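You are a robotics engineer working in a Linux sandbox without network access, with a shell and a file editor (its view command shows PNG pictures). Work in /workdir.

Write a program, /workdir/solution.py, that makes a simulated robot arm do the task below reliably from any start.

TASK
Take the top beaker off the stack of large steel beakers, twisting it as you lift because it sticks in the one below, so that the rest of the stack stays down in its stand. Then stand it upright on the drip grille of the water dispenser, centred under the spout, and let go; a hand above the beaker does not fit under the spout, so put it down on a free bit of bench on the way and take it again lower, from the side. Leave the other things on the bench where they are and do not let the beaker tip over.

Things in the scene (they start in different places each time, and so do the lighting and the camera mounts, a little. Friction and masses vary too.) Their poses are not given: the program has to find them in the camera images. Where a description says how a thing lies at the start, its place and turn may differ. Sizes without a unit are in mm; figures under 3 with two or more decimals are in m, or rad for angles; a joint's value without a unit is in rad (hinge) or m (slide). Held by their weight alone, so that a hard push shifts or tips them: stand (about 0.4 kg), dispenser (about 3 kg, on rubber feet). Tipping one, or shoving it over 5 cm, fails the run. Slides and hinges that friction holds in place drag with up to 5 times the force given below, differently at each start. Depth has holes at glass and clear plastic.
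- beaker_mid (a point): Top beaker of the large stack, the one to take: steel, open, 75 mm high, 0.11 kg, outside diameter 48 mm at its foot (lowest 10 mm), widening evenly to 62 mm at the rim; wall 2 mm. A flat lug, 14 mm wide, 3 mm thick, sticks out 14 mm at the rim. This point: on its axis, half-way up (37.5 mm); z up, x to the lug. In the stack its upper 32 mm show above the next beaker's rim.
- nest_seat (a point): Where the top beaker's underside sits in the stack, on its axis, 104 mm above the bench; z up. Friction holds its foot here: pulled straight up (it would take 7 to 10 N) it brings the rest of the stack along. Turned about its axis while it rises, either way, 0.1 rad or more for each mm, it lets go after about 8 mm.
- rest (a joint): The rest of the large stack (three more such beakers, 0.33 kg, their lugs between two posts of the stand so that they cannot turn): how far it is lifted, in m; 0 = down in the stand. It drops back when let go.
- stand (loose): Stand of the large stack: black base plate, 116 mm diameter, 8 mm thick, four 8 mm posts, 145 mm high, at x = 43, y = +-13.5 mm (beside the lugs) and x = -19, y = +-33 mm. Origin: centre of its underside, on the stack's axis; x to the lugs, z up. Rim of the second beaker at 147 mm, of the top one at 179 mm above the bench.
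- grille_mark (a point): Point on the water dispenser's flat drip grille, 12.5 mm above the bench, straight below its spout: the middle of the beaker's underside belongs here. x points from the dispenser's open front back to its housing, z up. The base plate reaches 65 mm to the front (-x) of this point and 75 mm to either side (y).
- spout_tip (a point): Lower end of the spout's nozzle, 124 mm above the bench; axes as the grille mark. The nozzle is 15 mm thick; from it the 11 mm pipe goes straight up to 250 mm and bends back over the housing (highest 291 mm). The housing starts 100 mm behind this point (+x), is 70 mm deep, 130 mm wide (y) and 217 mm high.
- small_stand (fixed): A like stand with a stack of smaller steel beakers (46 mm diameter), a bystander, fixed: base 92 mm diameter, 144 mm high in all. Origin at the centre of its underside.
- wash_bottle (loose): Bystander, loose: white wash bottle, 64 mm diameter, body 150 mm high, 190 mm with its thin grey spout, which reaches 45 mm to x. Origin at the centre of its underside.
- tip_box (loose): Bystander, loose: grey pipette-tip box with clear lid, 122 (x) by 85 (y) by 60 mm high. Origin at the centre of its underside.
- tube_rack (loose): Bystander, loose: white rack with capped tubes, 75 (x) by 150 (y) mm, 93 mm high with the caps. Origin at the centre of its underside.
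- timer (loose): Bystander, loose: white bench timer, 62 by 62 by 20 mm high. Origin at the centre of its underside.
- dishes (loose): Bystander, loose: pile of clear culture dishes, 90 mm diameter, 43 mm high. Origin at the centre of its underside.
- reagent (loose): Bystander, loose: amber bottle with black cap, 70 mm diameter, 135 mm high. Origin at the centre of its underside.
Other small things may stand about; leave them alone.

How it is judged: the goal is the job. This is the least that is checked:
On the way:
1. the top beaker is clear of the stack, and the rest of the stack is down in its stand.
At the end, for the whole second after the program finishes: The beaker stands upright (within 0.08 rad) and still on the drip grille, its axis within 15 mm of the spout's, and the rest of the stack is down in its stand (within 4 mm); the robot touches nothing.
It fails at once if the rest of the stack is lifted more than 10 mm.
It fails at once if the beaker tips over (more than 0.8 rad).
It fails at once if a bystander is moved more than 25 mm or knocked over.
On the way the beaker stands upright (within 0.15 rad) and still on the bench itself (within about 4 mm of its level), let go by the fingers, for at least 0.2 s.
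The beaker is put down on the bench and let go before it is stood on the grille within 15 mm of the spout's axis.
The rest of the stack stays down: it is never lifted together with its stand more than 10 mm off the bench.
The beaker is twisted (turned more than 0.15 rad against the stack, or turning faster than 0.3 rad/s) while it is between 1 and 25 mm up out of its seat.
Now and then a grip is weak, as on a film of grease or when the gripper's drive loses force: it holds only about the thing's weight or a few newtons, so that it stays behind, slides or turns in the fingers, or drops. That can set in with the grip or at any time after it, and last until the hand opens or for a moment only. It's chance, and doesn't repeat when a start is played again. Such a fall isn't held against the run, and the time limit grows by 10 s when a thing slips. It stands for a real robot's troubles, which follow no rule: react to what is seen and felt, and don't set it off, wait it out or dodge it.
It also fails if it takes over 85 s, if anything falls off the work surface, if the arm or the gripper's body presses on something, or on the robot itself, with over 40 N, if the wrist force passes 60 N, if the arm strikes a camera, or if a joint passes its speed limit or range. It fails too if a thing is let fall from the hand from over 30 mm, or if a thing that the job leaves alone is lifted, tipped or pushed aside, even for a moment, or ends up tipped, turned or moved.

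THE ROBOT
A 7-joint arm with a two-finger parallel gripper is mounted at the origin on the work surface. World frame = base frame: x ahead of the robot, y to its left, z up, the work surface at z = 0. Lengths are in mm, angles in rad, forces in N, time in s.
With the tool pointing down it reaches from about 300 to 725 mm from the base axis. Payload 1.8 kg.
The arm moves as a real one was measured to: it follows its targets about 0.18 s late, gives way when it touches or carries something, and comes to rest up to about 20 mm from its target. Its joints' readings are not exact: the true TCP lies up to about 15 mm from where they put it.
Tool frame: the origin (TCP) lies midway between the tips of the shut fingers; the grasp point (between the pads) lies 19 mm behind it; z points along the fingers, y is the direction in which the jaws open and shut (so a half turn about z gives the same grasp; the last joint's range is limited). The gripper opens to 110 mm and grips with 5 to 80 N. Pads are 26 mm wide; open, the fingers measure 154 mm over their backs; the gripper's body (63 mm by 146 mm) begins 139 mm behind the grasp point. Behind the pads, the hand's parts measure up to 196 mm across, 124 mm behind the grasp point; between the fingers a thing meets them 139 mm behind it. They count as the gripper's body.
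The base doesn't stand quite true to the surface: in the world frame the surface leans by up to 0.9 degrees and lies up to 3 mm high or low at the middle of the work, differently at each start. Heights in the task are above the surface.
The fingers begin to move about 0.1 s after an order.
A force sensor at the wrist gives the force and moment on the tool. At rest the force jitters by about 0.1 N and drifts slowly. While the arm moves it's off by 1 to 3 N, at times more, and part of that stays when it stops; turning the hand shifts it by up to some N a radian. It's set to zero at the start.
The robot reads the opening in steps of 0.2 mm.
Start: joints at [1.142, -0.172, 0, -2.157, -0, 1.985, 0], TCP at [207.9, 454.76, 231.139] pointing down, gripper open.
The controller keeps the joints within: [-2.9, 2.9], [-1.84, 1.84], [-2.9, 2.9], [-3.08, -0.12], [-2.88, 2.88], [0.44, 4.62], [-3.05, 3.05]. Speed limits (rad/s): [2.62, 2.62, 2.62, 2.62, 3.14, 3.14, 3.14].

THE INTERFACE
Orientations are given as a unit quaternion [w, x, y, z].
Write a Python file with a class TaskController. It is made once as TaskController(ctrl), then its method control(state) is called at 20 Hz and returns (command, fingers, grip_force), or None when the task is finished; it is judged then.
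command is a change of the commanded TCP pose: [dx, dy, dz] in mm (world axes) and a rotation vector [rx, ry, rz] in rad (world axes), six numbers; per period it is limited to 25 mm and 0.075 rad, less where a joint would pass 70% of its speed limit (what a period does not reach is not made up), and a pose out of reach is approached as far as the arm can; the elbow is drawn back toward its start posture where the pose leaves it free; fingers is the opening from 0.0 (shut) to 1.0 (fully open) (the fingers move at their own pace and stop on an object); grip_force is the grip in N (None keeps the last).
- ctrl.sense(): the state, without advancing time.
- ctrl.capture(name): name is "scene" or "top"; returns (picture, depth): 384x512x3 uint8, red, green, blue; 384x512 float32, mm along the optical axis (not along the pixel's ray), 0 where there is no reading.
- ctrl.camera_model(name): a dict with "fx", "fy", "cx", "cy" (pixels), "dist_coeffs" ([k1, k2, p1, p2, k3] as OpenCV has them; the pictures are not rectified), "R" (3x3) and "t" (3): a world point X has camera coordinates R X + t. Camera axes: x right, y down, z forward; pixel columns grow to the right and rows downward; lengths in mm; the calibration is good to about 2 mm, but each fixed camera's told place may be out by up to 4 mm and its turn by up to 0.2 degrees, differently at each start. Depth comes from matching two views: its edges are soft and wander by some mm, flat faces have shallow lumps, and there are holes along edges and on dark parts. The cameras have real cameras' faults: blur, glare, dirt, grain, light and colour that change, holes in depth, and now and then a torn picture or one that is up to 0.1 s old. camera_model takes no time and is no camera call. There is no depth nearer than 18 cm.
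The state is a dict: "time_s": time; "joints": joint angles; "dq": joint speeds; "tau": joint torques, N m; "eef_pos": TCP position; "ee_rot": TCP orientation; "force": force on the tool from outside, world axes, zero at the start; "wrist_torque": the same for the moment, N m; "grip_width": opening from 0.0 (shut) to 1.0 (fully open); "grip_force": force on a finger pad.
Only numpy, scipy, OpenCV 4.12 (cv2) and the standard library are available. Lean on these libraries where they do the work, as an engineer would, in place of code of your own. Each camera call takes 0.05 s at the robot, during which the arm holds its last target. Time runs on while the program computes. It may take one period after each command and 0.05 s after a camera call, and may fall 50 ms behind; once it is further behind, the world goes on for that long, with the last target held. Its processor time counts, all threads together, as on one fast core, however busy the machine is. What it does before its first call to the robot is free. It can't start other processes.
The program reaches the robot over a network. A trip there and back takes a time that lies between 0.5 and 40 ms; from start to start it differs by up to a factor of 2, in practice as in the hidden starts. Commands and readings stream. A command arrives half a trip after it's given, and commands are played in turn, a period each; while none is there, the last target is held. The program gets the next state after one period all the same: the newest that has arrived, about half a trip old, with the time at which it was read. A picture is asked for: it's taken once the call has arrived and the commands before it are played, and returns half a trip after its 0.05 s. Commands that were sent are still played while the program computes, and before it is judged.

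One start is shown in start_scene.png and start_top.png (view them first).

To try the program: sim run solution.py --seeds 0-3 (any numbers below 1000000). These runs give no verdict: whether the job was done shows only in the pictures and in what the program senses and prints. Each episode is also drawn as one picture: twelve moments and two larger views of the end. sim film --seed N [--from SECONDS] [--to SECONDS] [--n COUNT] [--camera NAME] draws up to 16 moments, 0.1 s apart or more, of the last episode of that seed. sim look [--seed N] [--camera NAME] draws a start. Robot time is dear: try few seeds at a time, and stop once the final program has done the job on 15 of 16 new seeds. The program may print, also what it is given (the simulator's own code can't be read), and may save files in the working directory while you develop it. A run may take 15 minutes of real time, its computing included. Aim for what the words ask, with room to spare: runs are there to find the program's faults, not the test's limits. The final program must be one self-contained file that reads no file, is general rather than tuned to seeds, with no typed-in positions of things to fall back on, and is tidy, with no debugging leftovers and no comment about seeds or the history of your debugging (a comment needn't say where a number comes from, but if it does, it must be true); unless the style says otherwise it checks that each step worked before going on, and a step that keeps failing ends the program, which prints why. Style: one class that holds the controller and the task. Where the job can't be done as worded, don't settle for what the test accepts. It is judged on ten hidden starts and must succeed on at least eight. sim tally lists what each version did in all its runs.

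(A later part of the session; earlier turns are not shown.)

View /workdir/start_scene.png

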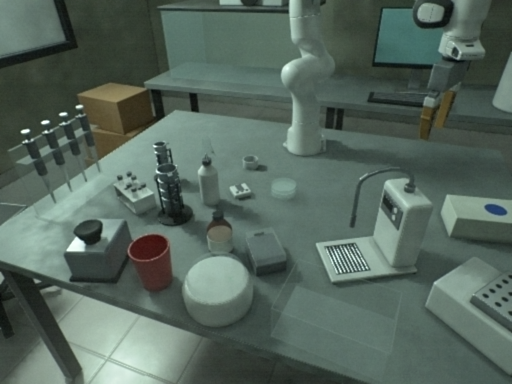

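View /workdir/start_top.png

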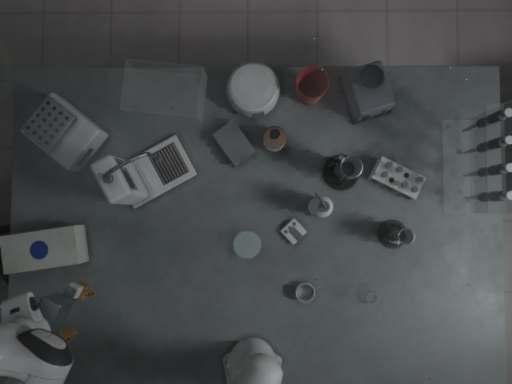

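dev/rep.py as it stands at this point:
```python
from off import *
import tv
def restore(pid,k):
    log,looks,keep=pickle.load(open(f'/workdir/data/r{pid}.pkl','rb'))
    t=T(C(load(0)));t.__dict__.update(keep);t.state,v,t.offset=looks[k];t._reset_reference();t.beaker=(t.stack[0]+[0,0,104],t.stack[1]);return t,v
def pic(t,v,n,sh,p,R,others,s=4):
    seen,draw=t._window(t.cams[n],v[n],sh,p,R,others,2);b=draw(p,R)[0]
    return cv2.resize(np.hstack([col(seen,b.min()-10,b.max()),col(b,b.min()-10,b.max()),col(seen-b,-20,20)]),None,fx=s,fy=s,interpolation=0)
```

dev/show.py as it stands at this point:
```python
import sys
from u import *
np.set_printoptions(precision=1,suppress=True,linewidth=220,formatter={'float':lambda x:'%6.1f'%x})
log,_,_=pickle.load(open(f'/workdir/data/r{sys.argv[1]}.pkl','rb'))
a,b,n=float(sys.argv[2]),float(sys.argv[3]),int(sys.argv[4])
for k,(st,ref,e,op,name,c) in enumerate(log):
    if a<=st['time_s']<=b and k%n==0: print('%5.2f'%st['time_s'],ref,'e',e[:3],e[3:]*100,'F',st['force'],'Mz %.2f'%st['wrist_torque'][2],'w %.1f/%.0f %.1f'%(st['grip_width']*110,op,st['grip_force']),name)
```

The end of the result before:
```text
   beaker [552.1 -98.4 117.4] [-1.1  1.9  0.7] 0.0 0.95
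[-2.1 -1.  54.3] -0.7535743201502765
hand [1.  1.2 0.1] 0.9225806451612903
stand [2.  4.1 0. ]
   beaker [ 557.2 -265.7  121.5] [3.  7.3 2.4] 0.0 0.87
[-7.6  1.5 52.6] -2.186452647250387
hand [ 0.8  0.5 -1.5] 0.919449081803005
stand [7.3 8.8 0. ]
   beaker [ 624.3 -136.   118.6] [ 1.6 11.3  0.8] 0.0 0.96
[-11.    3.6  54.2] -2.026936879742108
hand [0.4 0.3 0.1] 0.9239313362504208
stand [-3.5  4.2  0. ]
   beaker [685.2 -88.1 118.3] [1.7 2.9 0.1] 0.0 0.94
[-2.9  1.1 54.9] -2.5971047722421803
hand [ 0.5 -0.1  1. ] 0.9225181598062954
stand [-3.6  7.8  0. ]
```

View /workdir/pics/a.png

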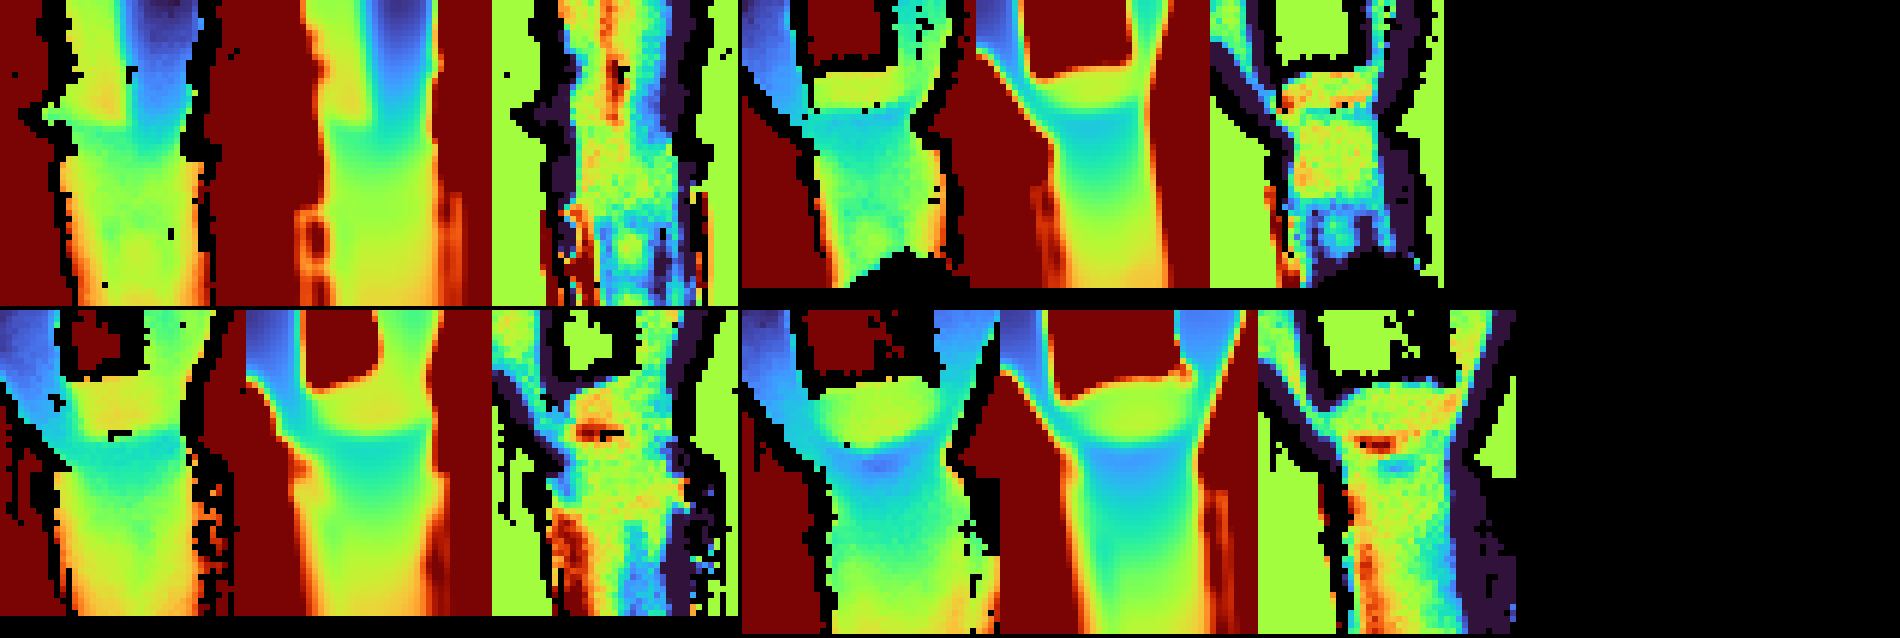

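```bash
cd /workdir; cat > dev/stand.py <<'E'
from rep import *
def stand(pid,ims=None):
    t,v=restore(pid,-1);sh=t.stack_shape[:-2];top={'top':v['top']}
    p,R,s=max([t._fit(top,sh,t.stack[0],t._yaw(a)@t.stack[1],(10,10,0,0,0,.4)) for a in np.arange(6)*1.047],key=lambda f:f[2])
    if ims is not None: ims.append(pic(t,v,'top',sh,p,R,(),3))
    return 'stand moved %s turned %.2f score %.2f'%((p-t.stack[0])[:2],t._heading(R@t.stack[1].T),s)
if __name__=='__main__':
  ims=[]
  for pid in sys.argv[1:]: print(pid,stand(pid,ims))
  cv2.imwrite('pics/a.png',tv.tile(ims))
E
python3 dev/stand.py 18262 6727 6729 6732 6736
```

View /workdir/pics/a.png

```text
18262 stand moved [1.9 9.3] turned 1.11 score 0.90
6727 stand moved [0.7 2.1] turned 0.81 score 0.94
6729 stand moved [4.2 7.5] turned -2.90 score 0.95
6732 stand moved [1.2 6.9] turned -1.83 score 0.83
6736 stand moved [-3.5  6.4] turned -2.36 score 0.93
```

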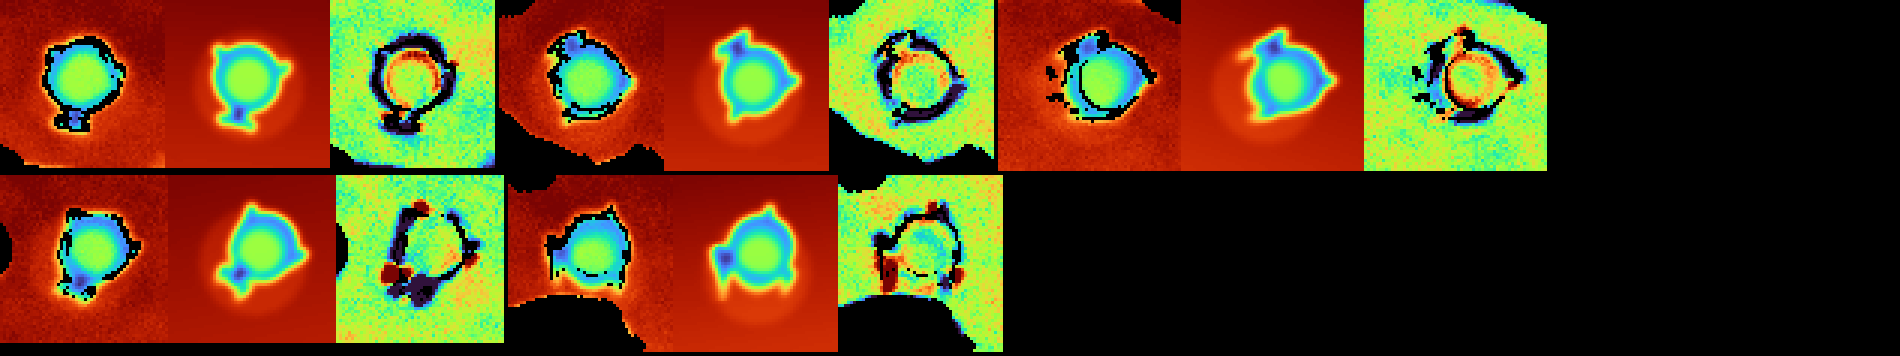

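```bash
cd /workdir; cat > dev/exp2.py <<'E'
exec(open('/workdir/dev/run.py').read())
Mid=TaskController
class TaskController(Mid):
    def snap(s):
        im=np.mean([s.ctrl.capture('scene')[0] for _ in range(3)],0);u,v=s._project(s.cams['scene'],s.stack[0][None]+[0,0,100])[0][0].astype(int)
        im=im[v-45:v+45,u-30:u+30,::-1];s.ims.append(cv2.resize(((im/im.max())**.7*255).astype(np.uint8),None,fx=5,fy=5,interpolation=cv2.INTER_CUBIC))
        cv2.imwrite('/workdir/pics/x%d.png'%s.id,np.hstack(s.ims));s.state=s.ctrl.sense()
    def turn(s,a,w):
        n=int(abs(a)/w/.05)
        for k in range(n): yield from s._step(s.ref_pos,s._yaw(a/n)@s.ref_rot,gain=(1,1,0))
        yield from s._hold(.4,gain=(1,1,0));s.snap()
    def _twist_out(s):
        s.ims=[];s.snap()
        yield from s.turn(.4,.2)
        yield from s.turn(-.8,1.4)
        yield from s._move(s.ref_pos-14*UP,speed=20,gain=(1,1,0))
        yield from s.turn(.8,.6)
        yield from s._move(s.ref_pos+14*UP,speed=20,gain=(1,1,0))
        yield from s._move(s.ref_pos+20*UP,speed=8,gain=(1,1,0));yield from s._hold(1.5,gain=0);s.snap()
        yield from s.turn(-.6,.6)
        raise RuntimeError('end')
E
sim run dev/exp2.py --seeds 3-3 | tee /tmp/o; id=$(awk '/ id /{print $2}' /tmp/o); cp pics/x$id.png pics/a.png; python3 dev/show.py $id 13.5 40 3 | cut -c1-145
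```

View /workdir/pics/a.png

```text
seed 3: ran (28.34 s, 0.73 s of it while the program computed)
  peaks (forces smoothed over 0.04 s; joint_speed as a share of its limit): {'wrist_N': 10.12, 'joint_speed': 0.47}
  printed:
    id 16792
    0.7 stack [ 620.42 -147.54    0.  ] -2.01 0.99
    0.7 hand [-4.73 -3.08 -3.87] 0.9
    0.7 plan [356. 344.   0.] [55.   28.   41.28  0.55] [32.5  28.   35.18  0.55]
    0.7 route 0.77 30.77 272.77 4.5
    7.6 hand [ 5.36 10.38 -2.8 ] 0.96
    12.8 touch 61.97 0.72 0.4
    13.2 grip 57.74 35.02
    Stopped at 26.8 s: end
seed 3 drawn, picture: /workdir/pics/film_57_3.png
1 run
13.54 [ 623.6 -147.0  159.2] e [   0.0   -0.0    0.0] [   0.0   -0.0    4.0] F [   0.4   -0.3   -0.5] Mz -0.01 w 57.7/0 35.0 move_to_bench/twist_
13.69 [ 623.6 -147.0  159.2] e [   0.0   -0.1    0.0] [   0.2   -0.1    6.7] F [   0.0   -0.4    0.7] Mz -0.03 w 57.7/0 35.0 move_to_bench/twist_
13.84 [ 623.6 -147.0  159.2] e [  -0.0   -0.3    0.1] [   0.4   -0.1    8.1] F [  -0.4   -0.4    1.5] Mz -0.05 w 57.7/0 35.1 move_to_bench/twist_
13.99 [ 623.6 -147.0  159.2] e [  -0.0   -0.3    0.1] [   0.3   -0.1    7.5] F [  -0.5    0.0    2.2] Mz -0.05 w 57.7/0 35.1 move_to_bench/twist_
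14.14 [ 623.6 -147.0  159.2] e [   0.0   -0.1    0.1] [   0.2   -0.1    6.6] F [  -0.8    0.2    2.3] Mz -0.06 w 57.7/0 35.1 move_to_bench/twist_
14.29 [ 623.6 -147.0  159.2] e [   0.1    0.1    0.1] [   0.1   -0.0    6.1] F [  -0.0    0.3    2.0] Mz -0.05 w 57.7/0 35.1 move_to_bench/twist_
14.44 [ 623.6 -147.0  159.2] e [   0.1    0.2    0.1] [   0.0   -0.0    5.7] F [  -0.2    0.2    2.0] Mz -0.05 w 57.7/0 35.1 move_to_bench/twist_
14.59 [ 623.6 -147.0  159.2] e [   0.1    0.3    0.1] [  -0.0   -0.0    5.6] F [  -0.4   -0.1    2.3] Mz -0.06 w 57.7/0 35.1 move_to_bench/twist_
14.74 [ 623.6 -147.0  159.2] e [   0.1    0.2    0.1] [  -0.1    0.0    5.5] F [  -0.7    0.4    2.4] Mz -0.06 w 57.7/0 35.1 move_to_bench/twist_
14.89 [ 623.6 -147.0  159.2] e [   0.1    0.1    0.1] [  -0.1    0.0    5.5] F [  -0.5   -0.1    2.4] Mz -0.06 w 57.7/0 35.1 move_to_bench/twist_
15.04 [ 623.6 -147.0  159.2] e [   0.1    0.0    0.1] [  -0.2    0.0    5.5] F [  -0.7   -0.5    2.1] Mz -0.05 w 57.7/0 35.1 move_to_bench/twist_
15.19 [ 623.6 -147.0  159.2] e [   0.0   -0.2    0.1] [  -0.2    0.0    5.5] F [   0.0   -0.1    2.3] Mz -0.05 w 57.7/0 35.1 move_to_bench/twist_
15.34 [ 623.6 -147.0  159.2] e [  -0.0   -0.2    0.1] [  -0.2    0.1    5.5] F [  -0.4   -0.0    2.2] Mz -0.04 w 57.7/0 35.1 move_to_bench/twist_
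15.49 [ 623.6 -147.0  159.2] e [  -0.0   -0.3    0.1] [  -0.2    0.1    2.5] F [  -0.2   -0.1    2.1] Mz -0.06 w 57.7/0 35.1 move_to_bench/twist_
15.64 [ 623.6 -147.0  159.2] e [  -0.0   -0.3    0.1] [  -0.2    0.0    0.9] F [   0.0    0.1    2.3] Mz -0.05 w 57.7/0 35.1 move_to_bench/twist_
15.79 [ 623.6 -147.0  159.2] e [  -0.0   -0.2    0.0] [  -0.1    0.0   -7.1] F [   0.0    0.1    2.1] Mz -0.05 w 57.7/0 35.1 move_to_bench/twist_
16.15 [ 623.6 -147.0  159.2] e [  -0.0   -0.2    0.0] [  -0.1    0.1  -28.5] F [  -0.0    0.1    2.0] Mz 0.08 w 57.7/0 35.1 move_to_bench/twist_o
16.30 [ 623.6 -147.0  159.2] e [  -0.0   -0.1    0.0] [  -0.1    0.1  -38.0] F [   0.0   -0.2    2.0] Mz 0.06 w 57.7/0 35.0 move_to_bench/twist_o
16.45 [ 623.6 -147.0  159.2] e [   0.2    0.8    0.0] [   0.0   -0.0  -40.0] F [  -0.1    0.1    0.0] Mz 0.06 w 57.7/0 35.0 move_to_bench/twist_o
16.60 [ 623.6 -147.0  159.2] e [   0.2    1.0   -0.0] [   0.4   -0.1  -25.8] F [  -0.3    0.4   -0.9] Mz 0.04 w 57.7/0 35.0 move_to_bench/twist_o
16.75 [ 623.6 -147.0  159.2] e [   0.1    0.6   -0.0] [   0.7   -0.2   -9.4] F [   0.4   -0.3   -0.8] Mz 0.03 w 57.7/0 35.0 move_to_bench/twist_o
16.90 [ 623.6 -147.0  159.2] e [   0.2    0.9   -0.0] [   0.8   -0.2   -4.6] F [   0.1    0.6   -1.0] Mz 0.02 w 57.7/0 35.0 move_to_bench/twist_o
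17.26 [ 623.6 -147.0  158.2] e [   0.4    1.6   -1.0] [   0.8   -0.1   -1.1] F [   0.2    0.2   -0.9] Mz 0.02 w 57.7/0 35.0 move_to_bench/twist_o
17.41 [ 623.6 -147.0  155.7] e [   0.4    1.6   -3.5] [   0.8   -0.1   -1.1] F [   0.3    0.3   -0.3] Mz 0.04 w 57.7/0 35.0 move_to_bench/twist_o
17.56 [ 623.6 -147.0  152.7] e [   0.4    1.6   -6.5] [   0.8   -0.2   -1.0] F [   0.0    0.3    0.8] Mz 0.04 w 57.7/0 34.9 move_to_bench/twist_o
17.71 [ 623.6 -147.0  149.7] e [   0.4    1.6   -9.4] [   0.8   -0.2   -0.8] F [   0.2    0.2    2.2] Mz 0.05 w 57.7/0 35.0 move_to_bench/twist_o
17.86 [ 623.6 -147.0  146.8] e [   0.4    1.6  -12.2] [   0.8   -0.2   -0.6] F [   0.0    0.0    3.6] Mz 0.06 w 57.7/0 35.0 move_to_bench/twist_o
18.01 [ 623.6 -147.0  145.3] e [   0.4    1.6  -13.6] [   0.7   -0.2   -0.4] F [  -0.1   -0.3    4.7] Mz 0.06 w 57.7/0 35.0 move_to_bench/twist_o
18.16 [ 623.6 -147.0  145.2] e [   0.4    1.6  -13.7] [   0.6   -0.1    5.9] F [  -0.3   -0.5    5.6] Mz 0.07 w 57.7/0 35.0 move_to_bench/twist_o
18.31 [ 623.6 -147.0  145.2] e [   0.4    1.5  -13.7] [   0.5   -0.1   14.9] F [  -0.2   -0.6    6.0] Mz -0.05 w 57.7/0 35.0 move_to_bench/twist_
18.46 [ 623.6 -147.0  145.2] e [  -0.1    0.9  -13.7] [   0.4    0.0   18.7] F [  -0.0   -0.1    5.3] Mz -0.07 w 57.7/0 35.0 move_to_bench/twist_
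18.61 [ 623.6 -147.0  145.2] e [  -0.4    0.2  -13.6] [   0.1    0.1   18.8] F [   0.7   -0.4    5.6] Mz -0.07 w 57.7/0 35.0 move_to_bench/twist_
18.76 [ 623.6 -147.0  145.2] e [  -0.5   -0.3  -13.6] [  -0.2    0.1   18.2] F [  -0.8   -0.2    5.8] Mz -0.08 w 57.7/0 35.1 move_to_bench/twist_
18.91 [ 623.6 -147.0  145.2] e [  -0.7   -1.0  -13.6] [  -0.4    0.1   17.7] F [  -0.1   -0.1    7.0] Mz -0.08 w 57.7/0 35.2 move_to_bench/twist_
19.06 [ 623.6 -147.0  145.2] e [  -0.8   -1.5  -13.6] [  -0.6    0.2   17.4] F [  -0.9   -0.5    7.6] Mz -0.06 w 57.7/0 35.3 move_to_bench/twist_
19.21 [ 623.6 -147.0  145.2] e [  -0.9   -1.9  -13.6] [  -0.8    0.2   17.3] F [  -0.6   -0.5    7.5] Mz -0.07 w 57.7/0 35.3 move_to_bench/twist_
19.36 [ 623.6 -147.0  145.2] e [  -1.0   -2.2  -13.6] [  -0.9    0.2   17.2] F [  -1.4   -1.2    7.9] Mz -0.07 w 57.7/0 35.3 move_to_bench/twist_
19.51 [ 623.6 -147.0  145.2] e [  -0.9   -2.0  -13.6] [  -0.7    0.2    7.9] F [  -1.3   -0.6    8.2] Mz -0.07 w 57.7/0 35.3 move_to_bench/twist_
19.66 [ 623.6 -147.0  145.2] e [  -0.9   -1.8  -13.6] [  -0.4    0.2    2.9] F [  -2.0    0.2    9.4] Mz -0.05 w 57.7/0 35.3 move_to_bench/twist_
19.81 [ 623.6 -147.0  145.3] e [  -0.8   -1.6  -13.5] [  -0.2    0.2    0.5] F [  -1.8    0.2    9.7] Mz -0.05 w 57.7/0 35.4 move_to_bench/twist_
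20.17 [ 623.6 -147.0  146.8] e [  -0.8   -1.6  -11.9] [  -0.2    0.1    0.4] F [  -2.2    0.7    9.9] Mz -0.06 w 57.7/0 35.4 move_to_bench/twist_
20.32 [ 623.6 -147.0  149.7] e [  -0.8   -1.6   -9.1] [  -0.2    0.1    0.4] F [  -2.1    0.7    9.6] Mz -0.05 w 57.7/0 35.4 move_to_bench/twist_
20.47 [ 623.6 -147.0  152.7] e [  -0.7   -1.6   -6.2] [  -0.2    0.1    0.3] F [  -1.6    0.6    8.4] Mz -0.07 w 57.7/0 35.3 move_to_bench/twist_
20.62 [ 623.6 -147.0  155.7] e [  -0.7   -1.6   -3.3] [  -0.2    0.1    0.1] F [  -1.0    0.5    6.2] Mz -0.06 w 57.7/0 35.2 move_to_bench/twist_
20.77 [ 623.6 -147.0  158.2] e [  -0.6   -1.6   -0.8] [  -0.2    0.1   -0.0] F [  -0.8    0.4    4.2] Mz -0.07 w 57.7/0 35.2 move_to_bench/twist_
20.92 [ 623.6 -147.0  159.2] e [  -0.6   -1.5    0.1] [  -0.2    0.1   -0.1] F [  -0.1    0.4    2.9] Mz -0.07 w 57.7/0 35.1 move_to_bench/twist_
21.07 [ 623.6 -147.0  159.6] e [  -0.6   -1.4    0.5] [  -0.2    0.1   -0.2] F [   0.2    0.4    2.0] Mz -0.06 w 57.7/0 35.1 move_to_bench/twist_
21.22 [ 623.6 -147.0  160.6] e [  -0.5   -1.3    1.4] [  -0.2    0.1   -0.2] F [   0.4    0.7    1.9] Mz -0.04 w 57.7/0 35.1 move_to_bench/twist_
21.37 [ 623.6 -147.0  161.8] e [  -0.5   -1.1    2.6] [  -0.2    0.1   -0.2] F [   0.5    0.9    1.2] Mz -0.03 w 57.7/0 35.1 move_to_bench/twist_
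21.52 [ 623.6 -147.0  163.0] e [  -0.4   -1.0    3.8] [  -0.2    0.0   -0.2] F [   0.9    1.1    0.5] Mz -0.00 w 57.7/0 35.0 move_to_bench/twist_
21.67 [ 623.6 -147.0  164.2] e [  -0.2   -0.7    4.9] [  -0.2    0.0   -0.2] F [   0.7    1.0    0.1] Mz 0.01 w 57.7/0 35.0 move_to_bench/twist_o
21.82 [ 623.6 -147.0  165.4] e [   0.3   -0.2    6.1] [  -0.2   -0.1   -0.1] F [   0.8    0.8   -0.4] Mz -0.01 w 57.7/0 35.0 move_to_bench/twist_
21.97 [ 623.6 -147.0  166.6] e [   0.8    0.4    7.3] [  -0.2   -0.2   -0.0] F [   0.7    0.7   -1.2] Mz -0.01 w 57.7/0 35.0 move_to_bench/twist_
22.12 [ 623.6 -147.0  167.8] e [   1.0    0.6    8.4] [  -0.2   -0.3    0.0] F [   0.7    0.3   -1.8] Mz -0.00 w 57.7/0 35.0 move_to_bench/twist_
22.27 [ 623.6 -147.0  169.0] e [   1.1    0.6    9.6] [  -0.2   -0.3    0.0] F [   0.6    0.5   -2.2] Mz 0.00 w 57.7/0 35.0 move_to_bench/twist_o
22.42 [ 623.6 -147.0  170.2] e [   1.2    0.7   10.8] [  -0.2   -0.4    0.0] F [   0.4    0.2   -2.8] Mz 0.00 w 57.7/0 35.0 move_to_bench/twist_o
22.57 [ 623.6 -147.0  171.4] e [   1.3    0.7   11.8] [  -0.2   -0.4    0.0] F [   0.3    0.3   -2.9] Mz -0.01 w 57.7/0 35.0 move_to_bench/twist_
22.72 [ 623.6 -147.0  172.6] e [   1.4    0.7   12.7] [  -0.1   -0.4   -0.0] F [   0.4    0.2   -3.2] Mz -0.01 w 57.7/0 35.0 move_to_bench/twist_
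22.87 [ 623.6 -147.0  173.8] e [   1.4    0.7   13.5] [  -0.1   -0.5   -0.1] F [  -0.1    0.3   -3.7] Mz 0.01 w 57.7/0 35.0 move_to_bench/twist_o
23.02 [ 623.6 -147.0  175.0] e [   1.3    0.7   14.2] [  -0.0   -0.5   -0.1] F [   0.1    0.0   -3.7] Mz 0.01 w 57.7/0 35.0 move_to_bench/twist_o
23.17 [ 623.6 -147.0  176.2] e [   1.2    0.8   15.0] [  -0.0   -0.5   -0.1] F [  -0.2    0.2   -3.7] Mz -0.00 w 57.7/0 35.0 move_to_bench/twist_
23.32 [ 623.6 -147.0  177.4] e [   0.7    0.8   15.6] [   0.0   -0.4   -0.1] F [   0.1    0.0   -3.4] Mz 0.00 w 57.7/0 35.0 move_to_bench/twist_o
23.47 [ 623.6 -147.0  178.5] e [  -0.1    0.8   15.9] [   0.1   -0.3   -0.2] F [  -0.4    0.2   -3.7] Mz -0.01 w 57.7/0 35.0 move_to_bench/twist_
23.62 [ 623.6 -147.0  179.1] e [  -0.6    0.8   15.6] [   0.1   -0.2   -0.2] F [  -0.2    0.1   -3.5] Mz 0.00 w 57.7/0 35.0 move_to_bench/twist_o
23.77 [ 623.6 -147.0  179.2] e [  -0.7    0.8   14.8] [   0.2   -0.1   -0.2] F [  -0.5   -0.0   -3.6] Mz -0.01 w 57.7/0 35.0 move_to_bench/twist_
23.92 [ 623.6 -147.0  179.2] e [  -0.7    0.9   13.8] [   0.2   -0.1   -0.2] F [   0.4    1.3   -1.4] Mz -0.01 w 57.7/0 35.0 move_to_bench/twist_
24.07 [ 623.6 -147.0  179.2] e [  -2.2    0.8   10.8] [   0.3    0.5   -0.3] F [   0.0    0.5   -1.5] Mz 0.00 w 57.7/0 35.0 move_to_bench/twist_o
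24.22 [ 623.6 -147.0  179.2] e [  -2.1    1.2    9.1] [   0.4    0.6   -0.2] F [  -0.4    0.0   -1.5] Mz -0.01 w 57.7/0 35.0 move_to_bench/twist_
24.37 [ 623.6 -147.0  179.2] e [  -2.1    1.3    8.9] [   0.4    0.6   -0.2] F [  -0.3    0.2   -1.4] Mz -0.00 w 57.7/0 35.0 move_to_bench/twist_
24.52 [ 623.6 -147.0  179.2] e [  -2.1    1.2    8.9] [   0.4    0.6   -0.2] F [  -0.2    0.2   -1.3] Mz -0.01 w 57.7/0 35.0 move_to_bench/twist_
24.67 [ 623.6 -147.0  179.2] e [  -2.1    1.3    8.9] [   0.4    0.6   -0.2] F [  -0.1    0.1   -1.4] Mz 0.02 w 57.7/0 35.0 move_to_bench/twist_o
24.82 [ 623.6 -147.0  179.2] e [  -2.1    1.3    8.9] [   0.4    0.6   -0.2] F [  -0.3    0.2   -1.3] Mz 0.01 w 57.7/0 35.0 move_to_bench/twist_o
24.97 [ 623.6 -147.0  179.2] e [  -2.1    1.3    8.9] [   0.5    0.6   -0.2] F [  -0.2    0.2   -1.5] Mz -0.00 w 57.7/0 35.0 move_to_bench/twist_
25.12 [ 623.6 -147.0  179.2] e [  -2.1    1.3    8.9] [   0.5    0.6   -0.2] F [  -0.3    0.2   -1.5] Mz -0.00 w 57.7/0 35.0 move_to_bench/twist_
25.48 [ 623.6 -147.0  179.2] e [  -2.1    1.3    8.9] [   0.5    0.6   -6.2] F [  -0.2    0.2   -1.3] Mz -0.01 w 57.7/0 35.0 move_to_bench/twist_
25.62 [ 623.6 -147.0  179.2] e [  -1.7    1.9    9.0] [   0.6    0.4  -14.6] F [   0.2    0.0   -1.0] Mz 0.02 w 57.7/0 35.0 move_to_bench/twist_o
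25.77 [ 623.6 -147.0  179.2] e [  -0.3    3.2    9.2] [   0.6    0.1  -17.5] F [  -0.2    0.1   -0.9] Mz 0.01 w 57.7/0 35.0 move_to_bench/twist_o
25.93 [ 623.6 -147.0  179.2] e [   0.4    3.1    9.1] [   0.7   -0.2  -17.7] F [   0.2   -0.2   -1.3] Mz -0.00 w 57.7/0 35.0 move_to_bench/twist_
26.07 [ 623.6 -147.0  179.2] e [   0.3    2.2    8.9] [   0.8   -0.3  -17.4] F [  -0.5    0.3   -1.8] Mz 0.00 w 57.7/0 35.0 move_to_bench/twist_o
26.23 [ 623.6 -147.0  179.2] e [   0.2    1.9    8.8] [   0.9   -0.3  -17.1] F [   0.3    0.1   -1.5] Mz 0.01 w 57.7/0 35.0 move_to_bench/twist_o
26.38 [ 623.6 -147.0  179.2] e [   0.2    2.2    8.8] [   0.9   -0.3  -16.8] F [   0.6   -0.5   -1.5] Mz -0.01 w 57.7/0 35.0 move_to_bench/twist_
26.52 [ 623.6 -147.0  179.2] e [   0.2    2.0    8.7] [   0.6   -0.2   -7.6] F [  -0.5   -0.2   -1.6] Mz -0.02 w 57.7/0 35.0 move_to_bench/twist_
26.68 [ 623.6 -147.0  179.2] e [   0.0    1.4    8.7] [   0.3   -0.1   -2.8] F [   0.1    0.1   -1.5] Mz -0.00 w 57.7/0 35.0 move_to_bench/twist_
26.82 [ 623.6 -147.0  179.2] e [  -0.2    0.7    8.7] [   0.1    0.0   -0.4] F [   0.2   -0.2   -1.3] Mz 0.01 w 57.7/0 35.0
```

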